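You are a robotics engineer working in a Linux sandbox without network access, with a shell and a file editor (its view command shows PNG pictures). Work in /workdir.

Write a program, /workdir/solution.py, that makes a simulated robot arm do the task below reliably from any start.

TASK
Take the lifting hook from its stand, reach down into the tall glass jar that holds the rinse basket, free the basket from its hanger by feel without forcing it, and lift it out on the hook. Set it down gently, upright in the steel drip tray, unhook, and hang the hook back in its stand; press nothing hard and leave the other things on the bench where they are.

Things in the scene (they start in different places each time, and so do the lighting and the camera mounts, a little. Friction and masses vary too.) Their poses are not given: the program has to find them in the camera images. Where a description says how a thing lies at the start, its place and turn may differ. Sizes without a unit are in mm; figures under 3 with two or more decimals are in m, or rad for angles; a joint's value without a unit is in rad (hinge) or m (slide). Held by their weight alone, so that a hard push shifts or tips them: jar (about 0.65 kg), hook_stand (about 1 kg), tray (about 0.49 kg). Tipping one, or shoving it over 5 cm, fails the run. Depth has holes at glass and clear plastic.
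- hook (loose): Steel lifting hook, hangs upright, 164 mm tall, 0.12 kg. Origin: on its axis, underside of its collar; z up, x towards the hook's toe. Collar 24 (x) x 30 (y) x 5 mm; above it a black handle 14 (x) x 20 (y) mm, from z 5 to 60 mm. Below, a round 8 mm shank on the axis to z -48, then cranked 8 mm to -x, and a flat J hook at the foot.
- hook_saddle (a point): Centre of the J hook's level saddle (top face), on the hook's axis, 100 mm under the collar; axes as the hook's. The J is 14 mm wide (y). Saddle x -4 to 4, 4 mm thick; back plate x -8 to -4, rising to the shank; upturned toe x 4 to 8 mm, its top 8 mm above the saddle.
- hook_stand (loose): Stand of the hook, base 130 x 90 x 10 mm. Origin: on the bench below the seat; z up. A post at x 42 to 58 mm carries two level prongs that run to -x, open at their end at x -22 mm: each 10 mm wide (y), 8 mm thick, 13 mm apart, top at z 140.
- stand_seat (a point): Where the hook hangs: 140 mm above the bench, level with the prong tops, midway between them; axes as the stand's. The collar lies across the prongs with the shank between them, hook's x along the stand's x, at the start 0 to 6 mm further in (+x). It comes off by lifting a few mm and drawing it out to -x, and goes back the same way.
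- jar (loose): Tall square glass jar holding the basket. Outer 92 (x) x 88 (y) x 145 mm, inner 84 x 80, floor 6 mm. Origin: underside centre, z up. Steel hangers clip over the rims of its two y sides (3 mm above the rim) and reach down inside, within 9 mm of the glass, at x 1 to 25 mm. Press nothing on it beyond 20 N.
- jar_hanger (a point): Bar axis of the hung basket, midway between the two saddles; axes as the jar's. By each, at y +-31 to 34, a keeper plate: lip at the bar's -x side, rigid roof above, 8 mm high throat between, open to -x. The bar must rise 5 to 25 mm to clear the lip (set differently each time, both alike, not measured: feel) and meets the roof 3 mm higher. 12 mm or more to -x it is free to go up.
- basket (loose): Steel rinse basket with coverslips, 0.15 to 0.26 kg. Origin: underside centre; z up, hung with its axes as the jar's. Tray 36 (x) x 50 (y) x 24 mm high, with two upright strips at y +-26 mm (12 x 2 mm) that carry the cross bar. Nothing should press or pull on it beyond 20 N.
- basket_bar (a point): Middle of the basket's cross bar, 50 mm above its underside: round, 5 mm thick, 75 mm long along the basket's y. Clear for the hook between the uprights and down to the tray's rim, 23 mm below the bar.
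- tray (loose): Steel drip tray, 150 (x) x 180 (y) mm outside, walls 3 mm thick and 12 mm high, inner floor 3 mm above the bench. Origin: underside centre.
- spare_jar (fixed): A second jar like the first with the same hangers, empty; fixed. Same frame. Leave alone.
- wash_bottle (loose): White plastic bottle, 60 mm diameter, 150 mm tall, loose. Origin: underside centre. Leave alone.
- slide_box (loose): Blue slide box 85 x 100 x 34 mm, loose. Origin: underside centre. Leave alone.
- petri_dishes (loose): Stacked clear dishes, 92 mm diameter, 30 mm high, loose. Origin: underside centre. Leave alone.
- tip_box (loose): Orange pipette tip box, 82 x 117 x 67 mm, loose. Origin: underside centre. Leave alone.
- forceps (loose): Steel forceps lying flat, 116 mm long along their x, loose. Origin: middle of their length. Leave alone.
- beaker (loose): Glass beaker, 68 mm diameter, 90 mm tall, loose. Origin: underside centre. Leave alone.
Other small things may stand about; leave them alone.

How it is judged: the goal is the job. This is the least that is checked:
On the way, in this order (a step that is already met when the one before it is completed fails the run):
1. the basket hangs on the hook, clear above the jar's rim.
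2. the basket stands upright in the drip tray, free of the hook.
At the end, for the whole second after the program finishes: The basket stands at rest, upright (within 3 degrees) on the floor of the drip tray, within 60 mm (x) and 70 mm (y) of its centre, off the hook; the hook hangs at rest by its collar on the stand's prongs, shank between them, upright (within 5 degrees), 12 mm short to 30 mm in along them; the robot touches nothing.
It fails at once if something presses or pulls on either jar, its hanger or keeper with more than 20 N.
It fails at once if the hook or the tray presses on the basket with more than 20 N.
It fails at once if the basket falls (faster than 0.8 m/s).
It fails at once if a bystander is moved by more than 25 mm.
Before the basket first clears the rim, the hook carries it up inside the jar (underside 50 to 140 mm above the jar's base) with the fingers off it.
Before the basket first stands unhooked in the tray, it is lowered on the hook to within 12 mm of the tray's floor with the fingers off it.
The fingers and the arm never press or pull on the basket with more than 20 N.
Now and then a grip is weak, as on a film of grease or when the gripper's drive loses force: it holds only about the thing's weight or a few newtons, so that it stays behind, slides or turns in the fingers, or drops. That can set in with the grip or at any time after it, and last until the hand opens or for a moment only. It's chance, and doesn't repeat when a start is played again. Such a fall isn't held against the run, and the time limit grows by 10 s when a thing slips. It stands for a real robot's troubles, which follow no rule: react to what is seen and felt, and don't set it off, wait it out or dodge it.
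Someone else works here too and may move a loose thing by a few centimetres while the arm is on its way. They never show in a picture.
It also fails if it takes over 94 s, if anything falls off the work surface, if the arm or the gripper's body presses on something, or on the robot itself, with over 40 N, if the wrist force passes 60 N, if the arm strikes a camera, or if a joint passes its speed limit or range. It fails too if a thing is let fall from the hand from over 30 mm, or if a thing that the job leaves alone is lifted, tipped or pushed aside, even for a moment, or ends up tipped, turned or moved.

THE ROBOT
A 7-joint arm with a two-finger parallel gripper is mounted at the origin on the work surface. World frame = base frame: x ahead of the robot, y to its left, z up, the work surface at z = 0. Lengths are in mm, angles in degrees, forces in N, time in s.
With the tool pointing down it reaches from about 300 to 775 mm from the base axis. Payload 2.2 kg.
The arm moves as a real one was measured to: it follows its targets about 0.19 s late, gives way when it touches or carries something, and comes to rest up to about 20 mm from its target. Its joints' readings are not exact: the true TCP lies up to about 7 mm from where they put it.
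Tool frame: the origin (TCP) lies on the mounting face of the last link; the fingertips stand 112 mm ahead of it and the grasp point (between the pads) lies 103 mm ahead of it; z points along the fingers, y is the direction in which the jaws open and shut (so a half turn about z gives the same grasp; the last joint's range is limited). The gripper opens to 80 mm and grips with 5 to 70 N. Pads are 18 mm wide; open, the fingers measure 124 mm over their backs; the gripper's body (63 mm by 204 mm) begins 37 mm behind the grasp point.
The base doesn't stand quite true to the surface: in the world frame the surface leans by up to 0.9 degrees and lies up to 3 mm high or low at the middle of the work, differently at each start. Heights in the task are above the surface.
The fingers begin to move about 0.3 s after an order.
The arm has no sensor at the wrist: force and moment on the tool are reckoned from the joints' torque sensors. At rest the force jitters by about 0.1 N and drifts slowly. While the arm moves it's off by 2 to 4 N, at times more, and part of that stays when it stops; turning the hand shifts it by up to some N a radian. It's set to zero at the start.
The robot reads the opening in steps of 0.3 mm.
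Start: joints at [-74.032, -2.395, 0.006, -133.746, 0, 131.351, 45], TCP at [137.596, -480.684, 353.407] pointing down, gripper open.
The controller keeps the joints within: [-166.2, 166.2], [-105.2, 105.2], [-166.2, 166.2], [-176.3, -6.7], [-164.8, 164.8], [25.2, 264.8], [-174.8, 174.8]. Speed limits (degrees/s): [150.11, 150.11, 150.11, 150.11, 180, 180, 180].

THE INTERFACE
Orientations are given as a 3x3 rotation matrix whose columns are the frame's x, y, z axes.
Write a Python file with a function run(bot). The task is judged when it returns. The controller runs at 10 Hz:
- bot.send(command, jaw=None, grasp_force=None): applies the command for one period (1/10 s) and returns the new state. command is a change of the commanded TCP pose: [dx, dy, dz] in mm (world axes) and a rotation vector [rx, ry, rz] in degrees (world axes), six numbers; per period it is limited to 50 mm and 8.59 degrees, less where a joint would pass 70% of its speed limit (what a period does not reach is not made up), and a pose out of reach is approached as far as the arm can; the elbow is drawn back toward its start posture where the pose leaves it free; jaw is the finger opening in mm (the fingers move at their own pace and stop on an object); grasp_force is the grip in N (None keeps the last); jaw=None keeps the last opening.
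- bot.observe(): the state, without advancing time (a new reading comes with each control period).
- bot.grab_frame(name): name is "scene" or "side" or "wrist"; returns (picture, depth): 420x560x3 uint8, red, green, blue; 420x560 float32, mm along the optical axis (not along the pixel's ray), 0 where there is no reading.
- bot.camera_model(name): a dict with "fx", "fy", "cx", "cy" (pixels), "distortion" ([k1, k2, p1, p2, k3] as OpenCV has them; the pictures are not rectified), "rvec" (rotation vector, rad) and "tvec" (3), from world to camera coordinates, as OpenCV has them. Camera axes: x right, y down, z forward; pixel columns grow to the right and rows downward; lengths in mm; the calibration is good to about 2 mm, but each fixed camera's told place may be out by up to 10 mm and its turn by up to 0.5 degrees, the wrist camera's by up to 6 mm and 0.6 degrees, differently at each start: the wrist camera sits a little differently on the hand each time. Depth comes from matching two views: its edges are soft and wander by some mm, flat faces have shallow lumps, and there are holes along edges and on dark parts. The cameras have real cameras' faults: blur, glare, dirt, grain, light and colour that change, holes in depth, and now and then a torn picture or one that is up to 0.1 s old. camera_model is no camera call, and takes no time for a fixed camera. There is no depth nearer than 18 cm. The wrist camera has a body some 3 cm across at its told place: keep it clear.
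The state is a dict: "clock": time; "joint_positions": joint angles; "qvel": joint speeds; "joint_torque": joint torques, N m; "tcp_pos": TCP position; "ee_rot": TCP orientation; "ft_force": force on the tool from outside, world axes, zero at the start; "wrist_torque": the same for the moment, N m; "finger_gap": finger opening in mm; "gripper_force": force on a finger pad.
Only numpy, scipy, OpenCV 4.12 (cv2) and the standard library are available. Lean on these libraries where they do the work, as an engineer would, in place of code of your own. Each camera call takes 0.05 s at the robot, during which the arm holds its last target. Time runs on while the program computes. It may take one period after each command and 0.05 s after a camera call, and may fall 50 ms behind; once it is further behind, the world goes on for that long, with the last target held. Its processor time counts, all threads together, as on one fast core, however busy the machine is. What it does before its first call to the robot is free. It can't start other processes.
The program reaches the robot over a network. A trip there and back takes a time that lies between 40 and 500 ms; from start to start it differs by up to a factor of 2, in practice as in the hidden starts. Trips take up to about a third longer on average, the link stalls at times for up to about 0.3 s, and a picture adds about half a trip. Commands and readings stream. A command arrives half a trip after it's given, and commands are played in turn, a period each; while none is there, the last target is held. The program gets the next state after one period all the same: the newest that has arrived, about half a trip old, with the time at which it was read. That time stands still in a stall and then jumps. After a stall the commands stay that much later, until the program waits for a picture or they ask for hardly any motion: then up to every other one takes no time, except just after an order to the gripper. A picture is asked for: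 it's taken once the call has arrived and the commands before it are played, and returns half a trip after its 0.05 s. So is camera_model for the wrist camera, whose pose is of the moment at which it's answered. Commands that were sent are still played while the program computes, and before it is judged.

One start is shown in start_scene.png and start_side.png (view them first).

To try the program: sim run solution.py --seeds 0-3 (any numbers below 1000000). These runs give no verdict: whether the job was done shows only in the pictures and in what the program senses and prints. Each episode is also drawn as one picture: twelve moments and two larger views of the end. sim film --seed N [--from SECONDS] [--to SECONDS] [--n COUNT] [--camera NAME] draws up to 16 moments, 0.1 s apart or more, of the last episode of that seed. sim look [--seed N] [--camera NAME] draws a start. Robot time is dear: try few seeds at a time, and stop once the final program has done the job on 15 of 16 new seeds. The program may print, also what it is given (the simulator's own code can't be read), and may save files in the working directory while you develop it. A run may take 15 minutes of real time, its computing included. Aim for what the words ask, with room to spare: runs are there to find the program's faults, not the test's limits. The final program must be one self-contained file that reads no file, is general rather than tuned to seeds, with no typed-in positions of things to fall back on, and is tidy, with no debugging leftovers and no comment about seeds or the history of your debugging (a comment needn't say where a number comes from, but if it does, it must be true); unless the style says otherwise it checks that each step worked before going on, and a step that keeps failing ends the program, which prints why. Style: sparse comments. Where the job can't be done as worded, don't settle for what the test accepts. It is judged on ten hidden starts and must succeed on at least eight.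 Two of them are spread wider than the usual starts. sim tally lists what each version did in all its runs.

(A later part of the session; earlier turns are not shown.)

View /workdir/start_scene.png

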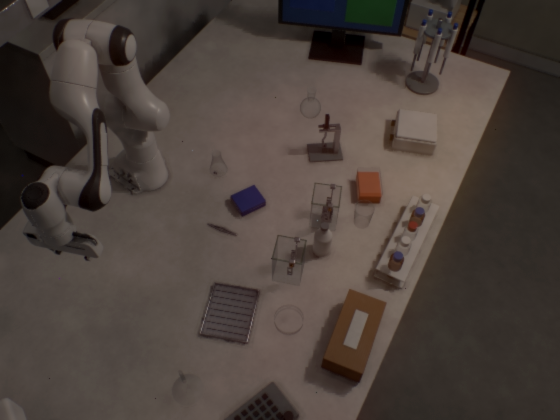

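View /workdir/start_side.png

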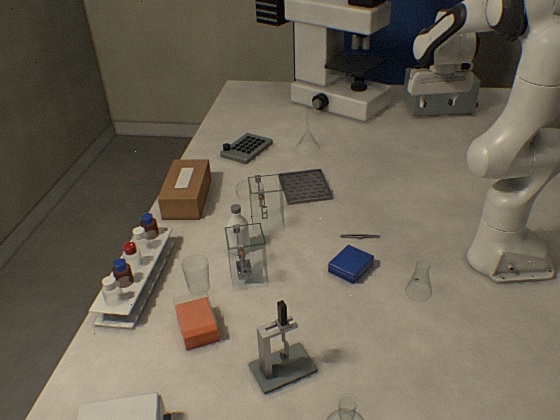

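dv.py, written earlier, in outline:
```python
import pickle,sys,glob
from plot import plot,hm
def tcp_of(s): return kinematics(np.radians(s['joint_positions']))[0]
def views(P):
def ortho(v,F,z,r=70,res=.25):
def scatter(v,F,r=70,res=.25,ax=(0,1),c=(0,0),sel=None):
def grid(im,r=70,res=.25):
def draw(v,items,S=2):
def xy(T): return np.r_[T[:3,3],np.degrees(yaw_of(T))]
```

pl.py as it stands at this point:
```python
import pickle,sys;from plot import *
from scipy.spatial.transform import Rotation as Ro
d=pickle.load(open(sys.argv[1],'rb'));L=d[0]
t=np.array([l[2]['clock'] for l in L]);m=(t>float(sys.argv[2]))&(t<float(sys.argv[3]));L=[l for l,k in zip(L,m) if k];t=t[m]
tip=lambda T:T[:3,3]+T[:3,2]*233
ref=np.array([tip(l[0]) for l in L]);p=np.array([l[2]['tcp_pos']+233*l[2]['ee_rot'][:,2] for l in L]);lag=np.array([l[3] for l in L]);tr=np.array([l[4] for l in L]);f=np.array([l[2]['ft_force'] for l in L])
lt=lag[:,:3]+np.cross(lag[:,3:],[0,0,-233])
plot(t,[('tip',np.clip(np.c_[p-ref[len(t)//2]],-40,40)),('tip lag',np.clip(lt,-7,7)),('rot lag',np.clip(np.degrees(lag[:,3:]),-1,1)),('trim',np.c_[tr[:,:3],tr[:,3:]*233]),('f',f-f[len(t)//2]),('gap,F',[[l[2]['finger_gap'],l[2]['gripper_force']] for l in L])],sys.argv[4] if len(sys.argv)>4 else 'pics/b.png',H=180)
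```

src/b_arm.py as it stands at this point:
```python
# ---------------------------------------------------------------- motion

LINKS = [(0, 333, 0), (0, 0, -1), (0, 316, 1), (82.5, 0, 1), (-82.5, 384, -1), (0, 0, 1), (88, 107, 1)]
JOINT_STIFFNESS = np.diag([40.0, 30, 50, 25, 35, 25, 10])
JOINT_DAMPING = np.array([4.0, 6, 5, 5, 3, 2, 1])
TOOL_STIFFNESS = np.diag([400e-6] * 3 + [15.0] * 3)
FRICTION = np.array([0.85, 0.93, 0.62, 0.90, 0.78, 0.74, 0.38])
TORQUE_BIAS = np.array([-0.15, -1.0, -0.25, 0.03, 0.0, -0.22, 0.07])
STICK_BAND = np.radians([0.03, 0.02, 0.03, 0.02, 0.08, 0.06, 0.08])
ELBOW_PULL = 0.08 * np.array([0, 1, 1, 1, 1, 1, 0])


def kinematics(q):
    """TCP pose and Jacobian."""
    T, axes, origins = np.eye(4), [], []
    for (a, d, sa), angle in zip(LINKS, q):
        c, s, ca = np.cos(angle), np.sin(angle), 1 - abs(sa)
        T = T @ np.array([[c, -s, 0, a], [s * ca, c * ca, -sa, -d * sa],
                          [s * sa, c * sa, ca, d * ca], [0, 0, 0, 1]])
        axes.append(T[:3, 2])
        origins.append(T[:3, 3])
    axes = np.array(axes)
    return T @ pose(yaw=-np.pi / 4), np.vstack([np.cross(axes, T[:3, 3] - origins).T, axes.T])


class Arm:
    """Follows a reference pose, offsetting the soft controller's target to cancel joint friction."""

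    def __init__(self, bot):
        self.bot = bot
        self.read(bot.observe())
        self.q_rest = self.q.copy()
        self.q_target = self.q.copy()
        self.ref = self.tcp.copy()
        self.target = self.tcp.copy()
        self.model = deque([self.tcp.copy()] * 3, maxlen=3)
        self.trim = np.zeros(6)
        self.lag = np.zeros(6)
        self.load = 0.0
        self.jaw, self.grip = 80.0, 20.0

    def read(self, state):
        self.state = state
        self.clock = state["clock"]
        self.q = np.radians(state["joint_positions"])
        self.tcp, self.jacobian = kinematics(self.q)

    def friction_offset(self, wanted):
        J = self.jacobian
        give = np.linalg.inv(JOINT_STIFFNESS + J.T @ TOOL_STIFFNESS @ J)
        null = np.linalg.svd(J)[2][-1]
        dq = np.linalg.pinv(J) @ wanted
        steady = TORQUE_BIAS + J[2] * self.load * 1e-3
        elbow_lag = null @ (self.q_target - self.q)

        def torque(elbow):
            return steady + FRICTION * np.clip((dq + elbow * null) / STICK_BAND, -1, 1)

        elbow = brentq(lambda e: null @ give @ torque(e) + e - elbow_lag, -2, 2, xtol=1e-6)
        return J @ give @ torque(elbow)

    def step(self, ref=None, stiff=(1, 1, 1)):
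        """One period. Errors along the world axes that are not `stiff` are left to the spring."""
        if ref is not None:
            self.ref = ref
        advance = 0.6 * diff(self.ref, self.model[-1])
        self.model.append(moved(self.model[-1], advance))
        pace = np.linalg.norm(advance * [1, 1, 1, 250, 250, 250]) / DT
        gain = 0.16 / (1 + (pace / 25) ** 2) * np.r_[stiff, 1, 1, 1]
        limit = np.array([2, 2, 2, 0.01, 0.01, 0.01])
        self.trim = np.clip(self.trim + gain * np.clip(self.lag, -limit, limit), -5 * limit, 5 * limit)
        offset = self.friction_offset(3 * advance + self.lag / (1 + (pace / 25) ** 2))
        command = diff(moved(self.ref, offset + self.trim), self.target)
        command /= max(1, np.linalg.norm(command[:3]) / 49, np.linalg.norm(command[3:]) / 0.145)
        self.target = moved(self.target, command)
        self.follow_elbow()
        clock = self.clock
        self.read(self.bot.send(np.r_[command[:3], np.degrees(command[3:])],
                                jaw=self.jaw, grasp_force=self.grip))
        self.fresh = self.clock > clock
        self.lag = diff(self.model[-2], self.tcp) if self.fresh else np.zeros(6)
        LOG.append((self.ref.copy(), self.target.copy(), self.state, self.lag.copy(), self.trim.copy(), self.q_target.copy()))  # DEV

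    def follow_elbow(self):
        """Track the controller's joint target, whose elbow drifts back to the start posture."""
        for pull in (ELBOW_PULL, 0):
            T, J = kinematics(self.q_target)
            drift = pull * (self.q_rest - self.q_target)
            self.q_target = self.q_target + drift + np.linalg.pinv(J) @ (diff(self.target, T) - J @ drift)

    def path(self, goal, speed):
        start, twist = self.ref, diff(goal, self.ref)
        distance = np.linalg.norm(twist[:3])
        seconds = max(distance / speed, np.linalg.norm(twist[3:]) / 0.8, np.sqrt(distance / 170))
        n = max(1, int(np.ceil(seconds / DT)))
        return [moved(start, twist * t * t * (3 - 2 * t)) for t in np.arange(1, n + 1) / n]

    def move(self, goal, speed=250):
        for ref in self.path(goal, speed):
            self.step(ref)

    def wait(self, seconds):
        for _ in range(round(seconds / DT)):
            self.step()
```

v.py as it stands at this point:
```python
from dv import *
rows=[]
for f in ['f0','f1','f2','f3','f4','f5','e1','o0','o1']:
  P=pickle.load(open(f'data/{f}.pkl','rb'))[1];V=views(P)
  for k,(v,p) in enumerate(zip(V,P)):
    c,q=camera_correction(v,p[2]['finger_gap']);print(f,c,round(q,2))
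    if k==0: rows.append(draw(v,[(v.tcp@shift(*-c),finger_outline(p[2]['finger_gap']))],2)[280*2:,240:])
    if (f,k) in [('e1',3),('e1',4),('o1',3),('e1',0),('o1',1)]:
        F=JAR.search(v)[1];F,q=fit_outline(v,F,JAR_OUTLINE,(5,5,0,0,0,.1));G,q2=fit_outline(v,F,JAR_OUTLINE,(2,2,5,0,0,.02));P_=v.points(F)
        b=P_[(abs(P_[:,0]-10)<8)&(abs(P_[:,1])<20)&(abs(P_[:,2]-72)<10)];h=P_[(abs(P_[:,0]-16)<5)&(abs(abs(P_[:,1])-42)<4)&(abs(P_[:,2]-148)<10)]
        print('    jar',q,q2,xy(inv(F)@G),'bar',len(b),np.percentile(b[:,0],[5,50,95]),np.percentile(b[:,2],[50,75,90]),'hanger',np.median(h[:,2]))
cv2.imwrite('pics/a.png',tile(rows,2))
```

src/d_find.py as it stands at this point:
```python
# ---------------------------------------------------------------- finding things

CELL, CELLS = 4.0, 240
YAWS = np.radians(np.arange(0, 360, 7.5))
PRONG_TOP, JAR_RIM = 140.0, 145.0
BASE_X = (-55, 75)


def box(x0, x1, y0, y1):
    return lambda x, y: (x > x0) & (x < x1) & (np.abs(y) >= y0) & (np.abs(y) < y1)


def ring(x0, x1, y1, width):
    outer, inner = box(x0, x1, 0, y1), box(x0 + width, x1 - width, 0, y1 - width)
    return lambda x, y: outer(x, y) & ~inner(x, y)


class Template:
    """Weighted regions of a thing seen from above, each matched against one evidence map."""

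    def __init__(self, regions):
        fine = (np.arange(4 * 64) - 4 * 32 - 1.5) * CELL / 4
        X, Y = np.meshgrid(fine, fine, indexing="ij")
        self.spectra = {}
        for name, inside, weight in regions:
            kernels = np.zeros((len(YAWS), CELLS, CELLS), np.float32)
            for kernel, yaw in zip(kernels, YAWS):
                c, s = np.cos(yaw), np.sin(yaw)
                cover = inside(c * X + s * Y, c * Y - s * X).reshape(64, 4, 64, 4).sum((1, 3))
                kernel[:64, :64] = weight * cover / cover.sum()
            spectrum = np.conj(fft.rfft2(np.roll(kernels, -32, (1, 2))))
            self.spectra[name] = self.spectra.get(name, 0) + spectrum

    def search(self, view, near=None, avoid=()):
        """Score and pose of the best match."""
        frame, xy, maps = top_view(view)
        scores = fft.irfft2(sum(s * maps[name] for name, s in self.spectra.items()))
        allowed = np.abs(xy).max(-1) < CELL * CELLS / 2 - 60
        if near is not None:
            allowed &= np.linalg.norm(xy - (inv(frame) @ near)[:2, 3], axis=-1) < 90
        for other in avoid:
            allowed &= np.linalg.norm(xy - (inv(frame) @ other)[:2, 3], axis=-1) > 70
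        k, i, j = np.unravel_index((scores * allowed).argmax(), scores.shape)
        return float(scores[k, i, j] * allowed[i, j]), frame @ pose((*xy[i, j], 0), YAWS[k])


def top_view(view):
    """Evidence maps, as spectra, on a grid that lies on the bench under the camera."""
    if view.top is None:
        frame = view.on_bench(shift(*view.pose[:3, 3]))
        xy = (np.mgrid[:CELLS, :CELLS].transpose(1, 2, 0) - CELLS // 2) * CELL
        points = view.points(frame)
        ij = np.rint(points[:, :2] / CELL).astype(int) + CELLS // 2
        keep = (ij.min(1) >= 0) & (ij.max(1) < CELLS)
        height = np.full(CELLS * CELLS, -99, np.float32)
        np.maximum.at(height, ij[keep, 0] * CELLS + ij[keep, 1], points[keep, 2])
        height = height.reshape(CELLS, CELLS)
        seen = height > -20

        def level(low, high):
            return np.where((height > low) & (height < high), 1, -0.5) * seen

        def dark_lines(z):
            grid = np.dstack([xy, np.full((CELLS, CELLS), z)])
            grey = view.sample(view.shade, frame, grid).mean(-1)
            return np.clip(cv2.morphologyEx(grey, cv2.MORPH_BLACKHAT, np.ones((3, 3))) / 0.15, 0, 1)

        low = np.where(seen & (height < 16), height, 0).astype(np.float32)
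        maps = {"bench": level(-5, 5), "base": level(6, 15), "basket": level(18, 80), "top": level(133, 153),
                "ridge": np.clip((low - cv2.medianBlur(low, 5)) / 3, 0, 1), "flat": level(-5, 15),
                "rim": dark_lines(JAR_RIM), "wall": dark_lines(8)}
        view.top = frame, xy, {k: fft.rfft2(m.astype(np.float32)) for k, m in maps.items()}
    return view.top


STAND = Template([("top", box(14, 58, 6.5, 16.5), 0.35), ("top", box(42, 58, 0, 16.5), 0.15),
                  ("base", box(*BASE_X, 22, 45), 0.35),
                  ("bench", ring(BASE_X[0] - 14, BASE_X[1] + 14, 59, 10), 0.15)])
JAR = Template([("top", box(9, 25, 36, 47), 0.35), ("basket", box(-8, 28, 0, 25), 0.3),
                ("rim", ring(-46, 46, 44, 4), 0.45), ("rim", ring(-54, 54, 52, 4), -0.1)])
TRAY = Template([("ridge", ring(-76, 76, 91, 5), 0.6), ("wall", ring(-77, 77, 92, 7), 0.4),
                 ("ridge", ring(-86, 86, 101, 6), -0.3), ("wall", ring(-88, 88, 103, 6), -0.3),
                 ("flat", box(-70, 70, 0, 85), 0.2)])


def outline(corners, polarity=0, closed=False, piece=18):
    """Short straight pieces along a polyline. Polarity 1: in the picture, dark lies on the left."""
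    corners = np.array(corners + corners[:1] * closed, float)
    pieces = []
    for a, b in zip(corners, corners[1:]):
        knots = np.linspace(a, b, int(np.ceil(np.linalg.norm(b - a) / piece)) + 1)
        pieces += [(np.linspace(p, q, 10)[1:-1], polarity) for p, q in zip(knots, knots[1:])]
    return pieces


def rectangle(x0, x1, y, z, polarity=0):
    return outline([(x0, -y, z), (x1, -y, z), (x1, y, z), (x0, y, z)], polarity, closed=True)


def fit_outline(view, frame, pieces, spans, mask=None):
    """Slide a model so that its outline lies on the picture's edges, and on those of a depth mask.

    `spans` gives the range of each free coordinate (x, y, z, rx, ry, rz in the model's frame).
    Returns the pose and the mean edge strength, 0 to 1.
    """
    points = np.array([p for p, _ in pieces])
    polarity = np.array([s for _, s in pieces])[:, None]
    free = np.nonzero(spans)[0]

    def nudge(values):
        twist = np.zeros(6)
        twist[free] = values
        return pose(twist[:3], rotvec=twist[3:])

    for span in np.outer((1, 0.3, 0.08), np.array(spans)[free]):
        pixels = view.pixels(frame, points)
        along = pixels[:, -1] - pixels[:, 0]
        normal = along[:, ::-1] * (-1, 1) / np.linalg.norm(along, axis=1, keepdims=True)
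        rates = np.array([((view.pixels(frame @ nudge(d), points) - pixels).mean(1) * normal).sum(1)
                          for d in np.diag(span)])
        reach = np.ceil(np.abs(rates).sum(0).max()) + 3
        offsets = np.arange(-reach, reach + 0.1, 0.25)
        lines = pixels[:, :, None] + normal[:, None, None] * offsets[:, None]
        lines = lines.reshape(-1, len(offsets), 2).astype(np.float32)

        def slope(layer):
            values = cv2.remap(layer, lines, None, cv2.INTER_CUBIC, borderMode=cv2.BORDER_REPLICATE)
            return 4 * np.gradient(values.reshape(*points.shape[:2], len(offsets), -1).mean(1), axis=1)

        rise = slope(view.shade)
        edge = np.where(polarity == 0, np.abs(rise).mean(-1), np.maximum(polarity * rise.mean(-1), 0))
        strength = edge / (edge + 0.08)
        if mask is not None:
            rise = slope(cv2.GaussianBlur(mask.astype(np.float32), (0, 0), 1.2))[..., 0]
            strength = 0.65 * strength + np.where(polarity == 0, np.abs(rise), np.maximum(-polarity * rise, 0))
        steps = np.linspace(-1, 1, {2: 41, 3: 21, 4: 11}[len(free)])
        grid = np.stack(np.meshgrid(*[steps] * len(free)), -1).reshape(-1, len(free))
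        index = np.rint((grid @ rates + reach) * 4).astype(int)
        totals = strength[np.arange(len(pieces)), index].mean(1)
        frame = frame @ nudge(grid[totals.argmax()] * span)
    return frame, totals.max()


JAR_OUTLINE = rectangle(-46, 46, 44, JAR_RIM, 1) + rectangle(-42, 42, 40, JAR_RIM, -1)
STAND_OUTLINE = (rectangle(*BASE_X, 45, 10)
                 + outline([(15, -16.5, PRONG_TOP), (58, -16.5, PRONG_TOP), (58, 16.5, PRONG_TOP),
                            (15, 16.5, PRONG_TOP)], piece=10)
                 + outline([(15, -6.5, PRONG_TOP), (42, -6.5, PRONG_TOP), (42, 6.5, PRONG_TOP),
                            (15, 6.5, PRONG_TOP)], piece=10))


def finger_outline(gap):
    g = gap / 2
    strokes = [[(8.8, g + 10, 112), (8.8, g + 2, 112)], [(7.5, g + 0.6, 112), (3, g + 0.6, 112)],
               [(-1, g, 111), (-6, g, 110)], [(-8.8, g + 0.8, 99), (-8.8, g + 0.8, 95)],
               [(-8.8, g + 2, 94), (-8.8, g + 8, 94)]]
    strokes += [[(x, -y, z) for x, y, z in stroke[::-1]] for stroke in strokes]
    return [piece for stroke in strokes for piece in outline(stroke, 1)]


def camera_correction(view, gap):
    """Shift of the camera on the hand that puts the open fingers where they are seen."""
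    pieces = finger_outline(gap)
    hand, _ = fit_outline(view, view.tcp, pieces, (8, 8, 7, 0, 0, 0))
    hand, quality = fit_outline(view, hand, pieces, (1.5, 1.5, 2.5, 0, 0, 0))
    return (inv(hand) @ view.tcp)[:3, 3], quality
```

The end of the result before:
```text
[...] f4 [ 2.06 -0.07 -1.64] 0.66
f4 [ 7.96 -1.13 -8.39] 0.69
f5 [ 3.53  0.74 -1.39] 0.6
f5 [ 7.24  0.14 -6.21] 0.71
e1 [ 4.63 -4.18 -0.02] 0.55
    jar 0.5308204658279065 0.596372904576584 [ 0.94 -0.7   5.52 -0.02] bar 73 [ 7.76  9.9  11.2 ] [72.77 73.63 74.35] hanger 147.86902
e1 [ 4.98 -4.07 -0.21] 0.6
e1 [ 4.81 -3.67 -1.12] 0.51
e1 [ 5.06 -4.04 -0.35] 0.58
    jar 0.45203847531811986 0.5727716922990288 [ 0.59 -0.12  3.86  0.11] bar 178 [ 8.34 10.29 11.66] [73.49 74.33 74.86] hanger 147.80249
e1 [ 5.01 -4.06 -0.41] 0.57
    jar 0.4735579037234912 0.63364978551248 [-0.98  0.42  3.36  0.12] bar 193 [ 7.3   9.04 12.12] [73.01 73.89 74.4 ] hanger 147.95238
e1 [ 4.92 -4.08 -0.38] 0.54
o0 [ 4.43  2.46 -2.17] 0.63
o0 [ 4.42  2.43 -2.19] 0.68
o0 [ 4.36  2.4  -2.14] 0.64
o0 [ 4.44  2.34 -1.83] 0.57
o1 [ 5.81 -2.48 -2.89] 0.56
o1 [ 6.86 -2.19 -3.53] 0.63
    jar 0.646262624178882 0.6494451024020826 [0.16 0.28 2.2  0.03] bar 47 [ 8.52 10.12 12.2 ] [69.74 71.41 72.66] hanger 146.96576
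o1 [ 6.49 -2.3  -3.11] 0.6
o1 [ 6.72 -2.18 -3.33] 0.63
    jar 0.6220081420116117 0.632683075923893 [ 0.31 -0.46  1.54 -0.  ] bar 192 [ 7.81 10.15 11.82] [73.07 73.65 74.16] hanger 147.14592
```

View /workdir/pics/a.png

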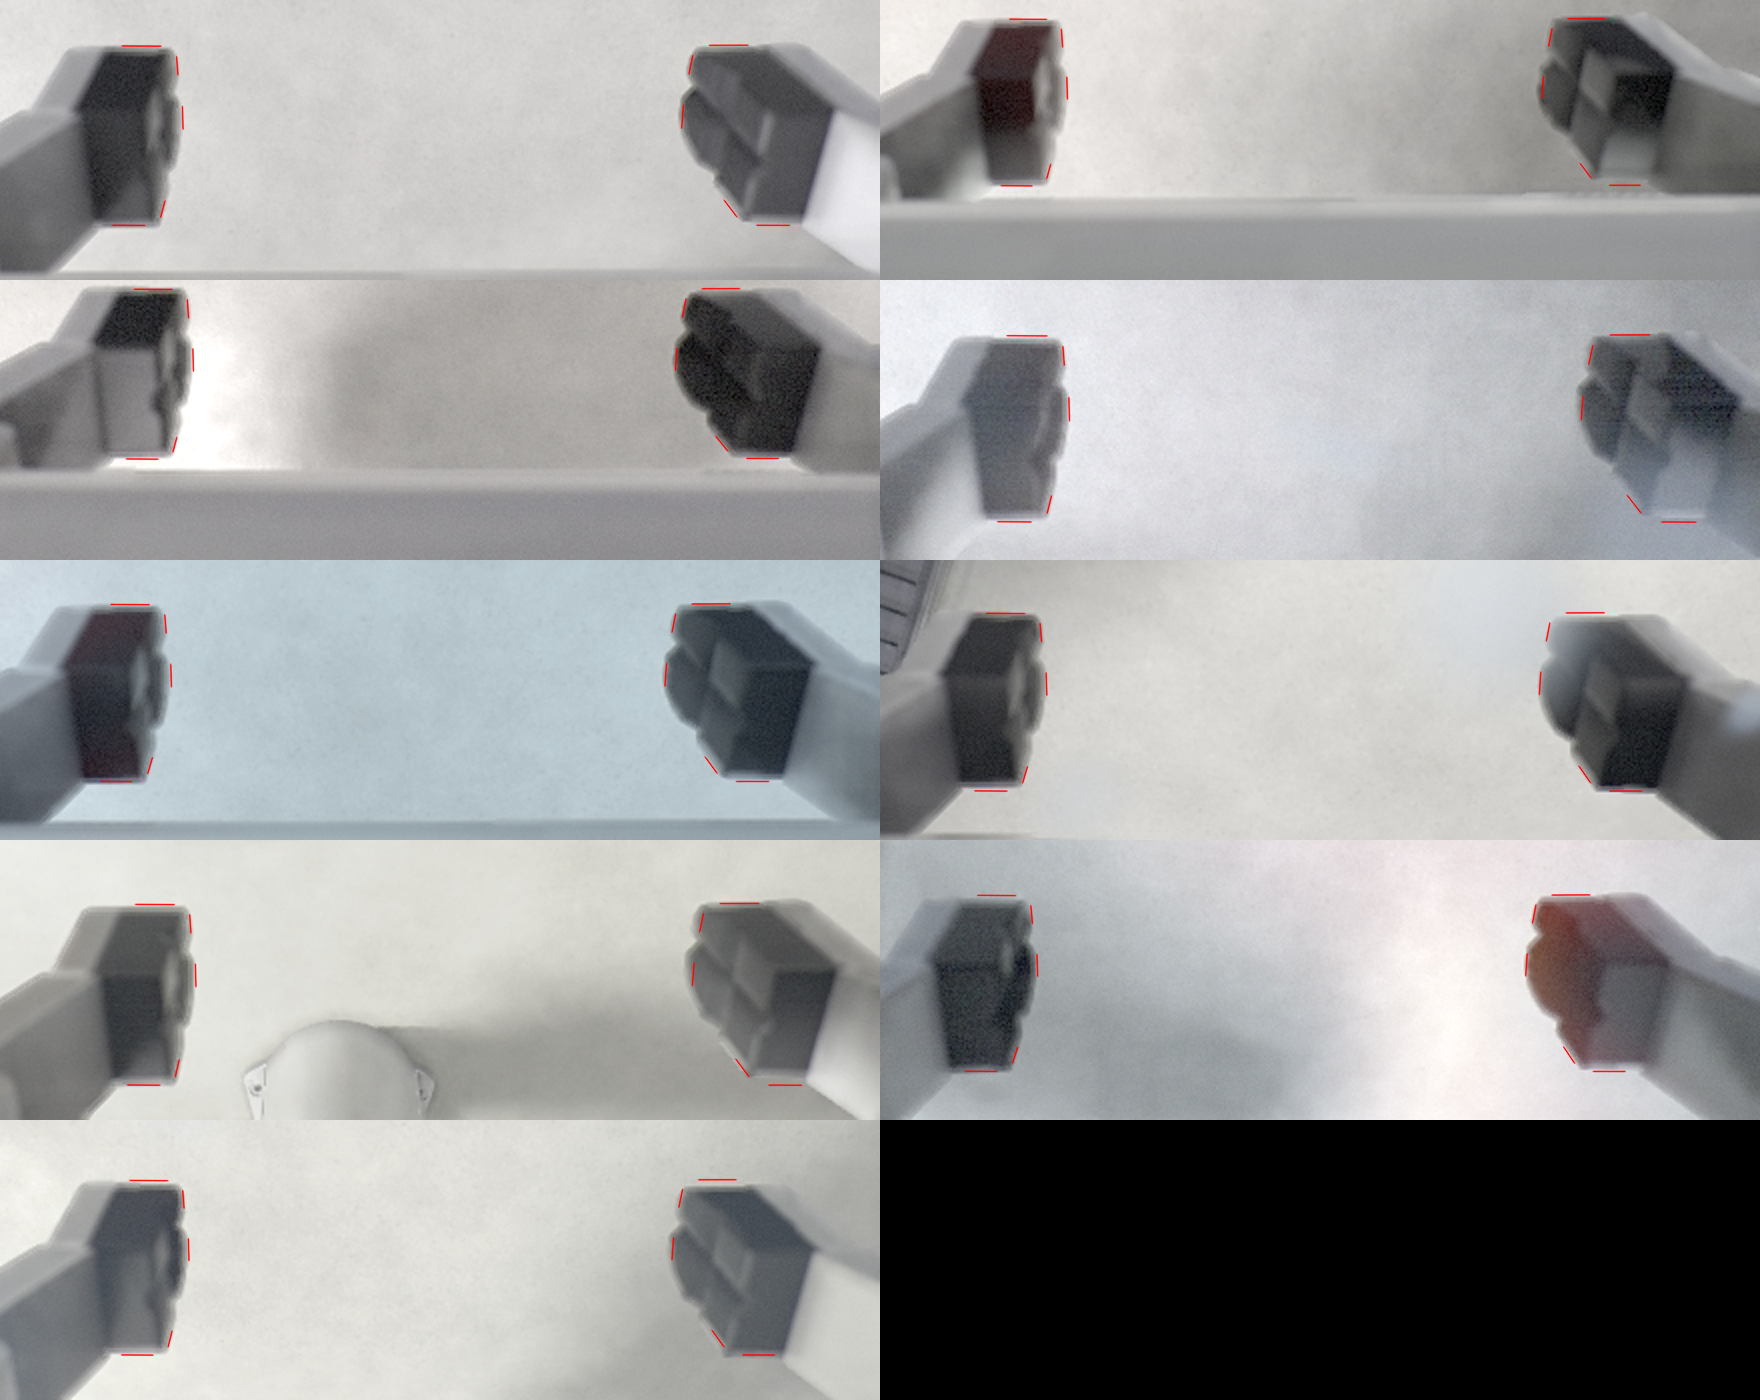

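```bash
cd /workdir; sed -i 's|    g = gap / 2$|    g = gap / 2 - 0.9|' src/d_find.py
python3 - <<'E'
s=open('src/b_arm.py').read()
s=s.replace("deque([self.tcp.copy()] * 3, maxlen=3)","deque([self.tcp.copy()] * 10, maxlen=10)\n        self.delay = 2.0")
a=s.index("    def step(");b=s.index("    def follow_elbow")
s=s[:a]+'''    def step(self, ref=None, stiff=(1, 1, 1)):
        """One period. Errors along the hand's axes that are not `stiff` are left to the arm's spring."""
        if ref is not None:
            self.ref = ref
        advance = 0.55 * diff(self.ref, self.model[0])
        self.model.appendleft(moved(self.model[0], advance))
        travel = diff(self.model[0], self.model[4]) / (4 * DT)
        pace = np.linalg.norm(travel * LEVER)
        error = self.lag - travel * (travel * LEVER ** 2 @ self.lag) / (pace ** 2 + 4)
        error /= 1 + (pace / 60) ** 2
        gain = np.clip(error, -2 / LEVER, 2 / LEVER) * 0.17
        axes = self.ref[:3, :3]
        gain[:3] = axes @ (axes.T @ gain[:3] * stiff)
        self.trim = np.clip(self.trim + gain, -10 / LEVER, 10 / LEVER)
        offset = self.friction_offset(3 * advance + error)
        command = diff(moved(self.ref, offset + self.trim), self.target)
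        command /= max(1, np.linalg.norm(command[:3]) / 49, np.linalg.norm(command[3:]) / 0.145)
        self.target = moved(self.target, command)
        self.follow_elbow()
        clock = self.clock
        self.read(self.bot.send(np.r_[command[:3], np.degrees(command[3:])],
                                jaw=self.jaw, grasp_force=self.grip))
        self.fresh = self.clock > clock
        if self.fresh:
            self.measure_lag()
        LOG.append((self.ref.copy(), self.target.copy(), self.state, self.lag.copy(), self.trim.copy(), self.q_target.copy(), self.delay))  # DEV

    def measure_lag(self):
        """How far the hand is from where it should be by now, allowing for the link's delay."""
        k = int(self.delay)
        stride = diff(self.model[k], self.model[k + 1])
        self.lag = diff(self.model[k], self.tcp) - (self.delay - k) * stride
        length = stride[:3] @ stride[:3]
        if length > 25:
            late = np.clip(self.lag[:3] @ stride[:3] / length, -1, 1)
            self.delay = np.clip(self.delay + 0.12 * late, 0.5, 7.5)

    def held_back(self):
        """The lag in the hand's axes."""
        return self.ref[:3, :3].T @ self.lag[:3]

    def speed(self):
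        return np.linalg.norm(self.jacobian @ np.radians(self.state["qvel"]) * LEVER)

'''+s[b:]
a=s.index("    def move(")
s=s[:a]+'''    def move(self, goal, speed=250, stiff=(1, 1, 1), limit=None):
        """Go to the goal; with a limit, stop and return False when held back by more than that."""
        for ref in self.path(goal, speed):
            self.step(ref, stiff)
            if limit and self.blocked(limit, stiff):
                return False
        return True

    def blocked(self, limit, stiff):
        """True if the lag passes the limit and does not go away, as a stall of the link's would."""
        if np.linalg.norm(self.held_back()) < limit:
            return False
        self.wait(0.2 + self.delay * DT, stiff)
        return np.linalg.norm(self.held_back()) > 0.8 * limit

    def wait(self, seconds, stiff=(1, 1, 1)):
        for _ in range(round(seconds / DT)):
            self.step(stiff=stiff)

    def settle(self, tolerance=1.0, patience=1.5, stiff=(1, 1, 1)):
        for _ in range(round(patience / DT)):
            self.step(stiff=stiff)
            off = diff(self.ref, self.tcp)
            off[:3] = self.ref[:3, :3].T @ off[:3] * stiff
            if self.fresh and np.linalg.norm(off * LEVER) < tolerance and self.speed() < 2 + 2 * tolerance:
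                break


'''
s=s.replace("ELBOW_PULL = 0.08","LEVER = np.array([1, 1, 1, 200, 200, 100.0])\nELBOW_PULL = 0.08")
open('src/b_arm.py','w').write(s)
E
cat > src/e_task.py <<'E'
FLIP = np.diag([1.0, -1, -1, 1])
GRASP = shift(z=30 + 103) @ FLIP


class Job:
    def __init__(self, bot):
        self.bot = bot
        self.arm = Arm(bot)
        self.camera = Camera(bot.camera_model("wrist"), self.arm.tcp)
        self.grasp = GRASP

    def look(self, tag=''):
        frame = self.bot.grab_frame("wrist")
        self.arm.read(self.bot.observe())
        PICS.append((tag, frame, self.arm.state, self.camera.mount.copy(), self.grasp.copy(), dict(ST)))
        return View(self.camera, frame, self.arm.tcp)

    def say(self,*a): print('%.1f'%self.arm.clock,*a)

    def run(self):
        a=self.arm
        views=[]
        for y,z in ((-80,620),(230,580)):
            a.move(pose((480,y,z))@FLIP@pose(rotvec=(0,.2,0)),300);a.settle(8,.6);views.append(self.look('survey'))
        c=np.median([camera_correction(v,a.state['finger_gap'])[0] for v in views],0)
        self.camera.mount=shift(*c)@self.camera.mount
        r=[max((T.search(v) for v in views),key=lambda r:r[0]) for T in (STAND,JAR,TRAY)]
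        self.say(c,[(round(s,2),xy(T)) for s,T in r])
        stand,jar,tray=[T for s,T in r]
        a.move(stand@shift(-20,0,410)@FLIP);a.settle(2)
        v=self.look('stand')
        s,stand=STAND.search(v,stand);stand,q=fit_outline(v,stand,STAND_OUTLINE,(5,5,0,0,0,.1));ST['stand']=stand
        P=v.points(stand);h=P[(abs(P[:,0]-8)<15)&(abs(P[:,1])<7)&(abs(P[:,2]-172)<20)]
        hx=np.median(h[:,0])-7
        self.say('stand',s,q,xy(stand),hx,len(h))
        a.jaw=60
        a.move(stand@shift(hx,0,140)@GRASP,120);a.settle(1);self.look('pregrasp')
        a.jaw=10;a.grip=60;a.wait(1.1);self.look('grasped')
        self.say('gap',a.state['finger_gap'],a.state['gripper_force'])
        a.load=1.2
        a.move(stand@shift(hx,0,145)@GRASP,20);a.settle(1,.5)
        a.move(stand@shift(-44,0,145)@GRASP,50);self.look('out')
        a.move(stand@shift(-44,0,280)@GRASP,150)
        a.move(jar@shift(-45,0,275)@GRASP);a.settle(2)
        v=self.look('jar')
        s,jar=JAR.search(v,jar);jar,q=fit_outline(v,jar,JAR_OUTLINE,(5,5,0,0,0,.1));ST['jar']=jar
        self.say('jar',s,q,xy(jar))
        at=lambda x,z:jar@shift(10+x,0,69.5+100+z)@GRASP
        a.move(at(-17,105),100);a.move(at(-17,14),80);a.settle(1);self.look('above')
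        a.move(at(-17,-13.5),40);a.settle(1);self.look('beside')
        a.move(at(1,-13.5),20,stiff=(0,1,1));a.settle(.7,stiff=(0,1,1));self.look('under');self.say(a.held_back())
        a.move(at(1,-3),20,stiff=(0,1,1));a.load=3.2;a.move(at(0,4),15,stiff=(0,1,1));a.settle(.7);self.look('lifted');self.say(a.held_back(),a.trim)
        for z in np.arange(4,34,.9):
            a.step(at(0,z),(1,1,0))
            if a.blocked(2.5,(1,1,0)):break
        z+=a.held_back()[2]
        self.say('roof',z,a.held_back())
        a.move(at(0,z+.5),stiff=(1,1,0));self.look('roof')
        self.say(a.move(at(-18,z+.5),15,stiff=(0,1,0),limit=3));a.settle(1,.6,(1,1,0));self.look('free')
        self.say(a.move(at(-18,155),60,limit=7));a.settle(3);self.look('clear')
        a.move(tray@shift(-30,0,330)@GRASP,200);a.settle(3);v=self.look('tray')
        s,tray=TRAY.search(v,tray);self.say('tray',s,xy(tray));tray=v.on_bench(pose(tray[:3,3],yaw_of(a.ref)));ST['tray']=tray
        at=lambda x,z:tray@shift(x,0,3+47.5+100+z)@GRASP
        a.move(at(0,10),110);self.look('low');a.move(at(0,-2),15);a.load=1.2;a.move(at(0,-13.5),20);a.settle(1);self.look('set')
        a.move(at(-17,-13.5),30);a.move(at(-17,130),150);self.look('left')
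        a.move(stand@shift(-44,0,275)@GRASP,300);a.settle(2);v=self.look('stand2')
        s,stand=STAND.search(v,stand);stand,q=fit_outline(v,stand,STAND_OUTLINE,(5,5,0,0,0,.1));ST['stand']=stand;self.say('stand',s,q,xy(stand))
        a.move(stand@shift(-44,0,145)@GRASP,120);a.settle(1);self.look('front')
        self.say(a.move(stand@shift(6,0,145)@GRASP,35,limit=4));a.move(stand@shift(6,0,138)@GRASP,15,stiff=(1,1,0));a.wait(.3,(1,1,0));self.say(a.held_back())
        a.load=0;a.jaw=70;a.wait(.8,(1,1,0));a.move(stand@shift(-20,0,410)@FLIP,150);a.settle(5);self.look('end')

def run(bot):
    Job(bot).run()
E
cat > src/z_dev.py <<'E'


import pickle, traceback
LOG, PICS, ST = [], [], {}
np.set_printoptions(precision=1, suppress=True, linewidth=200)
def xy(T): return np.r_[T[:3,3],np.degrees(yaw_of(T))]
_run = run
def run(bot):
    model = bot.camera_model('wrist')
    try: _run(bot)
    except Exception: traceback.print_exc(); print(traceback.format_exc())
    k = 0
    while 1:
        try: f = open(f'/workdir/data/r{k}.pkl', 'xb'); break
        except FileExistsError: k += 1
    pickle.dump((LOG, PICS, model), f); f.close(); print('saved', k)
E
cat >> dv.py <<'E'
def load(k):
    L,P,model=pickle.load(open(f'data/r{k}.pkl','rb'));out=[];cam0=Camera(model,np.eye(4))
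    import copy
    for tag,frame,s,mount,grasp,st in P:
        cam=copy.copy(cam0);cam.mount=mount
        try: v=View(cam,frame,tcp_of(s))
        except Failure: print('no bench',tag);continue
        v.tag,v.s,v.grasp,v.st=tag,s,grasp,st;out.append(v)
    return out
def sheet(k,fn,tags=None,n=4,crop=(slice(40,420),slice(130,500))):
    I=[]
    for v in load(k):
        if tags and v.tag not in tags: continue
        im=draw(v,[],1)[crop].copy();cv2.putText(im,f'{v.tag} {v.s["clock"]:.1f}',(5,15),0,.5,(0,0,255));I.append(im)
    cv2.imwrite(fn,tile(I,n))
E
cat src/*.py > dev.py; sim run dev.py --seeds 2; python3 -c "
from dv import *
sheet(0,'pics/a.png',n=5)"; python3 pl.py data/r0.pkl 8 99
```

View /workdir/pics/a.png

View /workdir/pics/b.png

```text
seed 2: ran (56.88 s, 0.54 s of it while the program computed)
  peaks (forces smoothed over 0.04 s; joint_speed as a share of its limit): {'wrist_N': 6.04, 'joint_speed': 0.26}; upsets: ['tray was moved 19 mm at 40.2 s']
  printed:
    5.1 [ 3.8 -1.7 -0.9] [(0.83, array([478.2, 439.4,   5.2,  22.5])), (0.81, array([554.2,  35.4,   8.7, -22.5])), (0.76, array([ 492. , -308.4,    6.6,    0. ]))]
    7.9 stand 0.7148799896240234 0.4932599787189442 [478.5 448.5   8.8  20.8] 1.6470909 268
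    12.1 gap 19.684 59.9448162317276
    17.6 jar 0.9144747853279114 0.5751813560783186 [554.5  37.1   5.3 -19. ]
    24.9 [-0.1  0.1 -0.6]
    26.9 [-0.4 -0.4 -0.2] [-0.9 -0.1  0.4  0.   0.   0. ]
    29.8 roof 20.881699993992026 [ 0.2  0.  -4.7]
    32.6 True
    35.3 True
    38.5 tray 0.6494824290275574 [ 493.2 -306.1    1.6    0. ]
    48.3 stand 0.7345486879348755 0.5629570500894626 [478.7 449.1   9.7  21.5]
    52.5 True
    53.3 [0.5 0.9 0.7]
    saved 0
seed 2 drawn, picture: /workdir/pics/film_12_2.png
1 run
```

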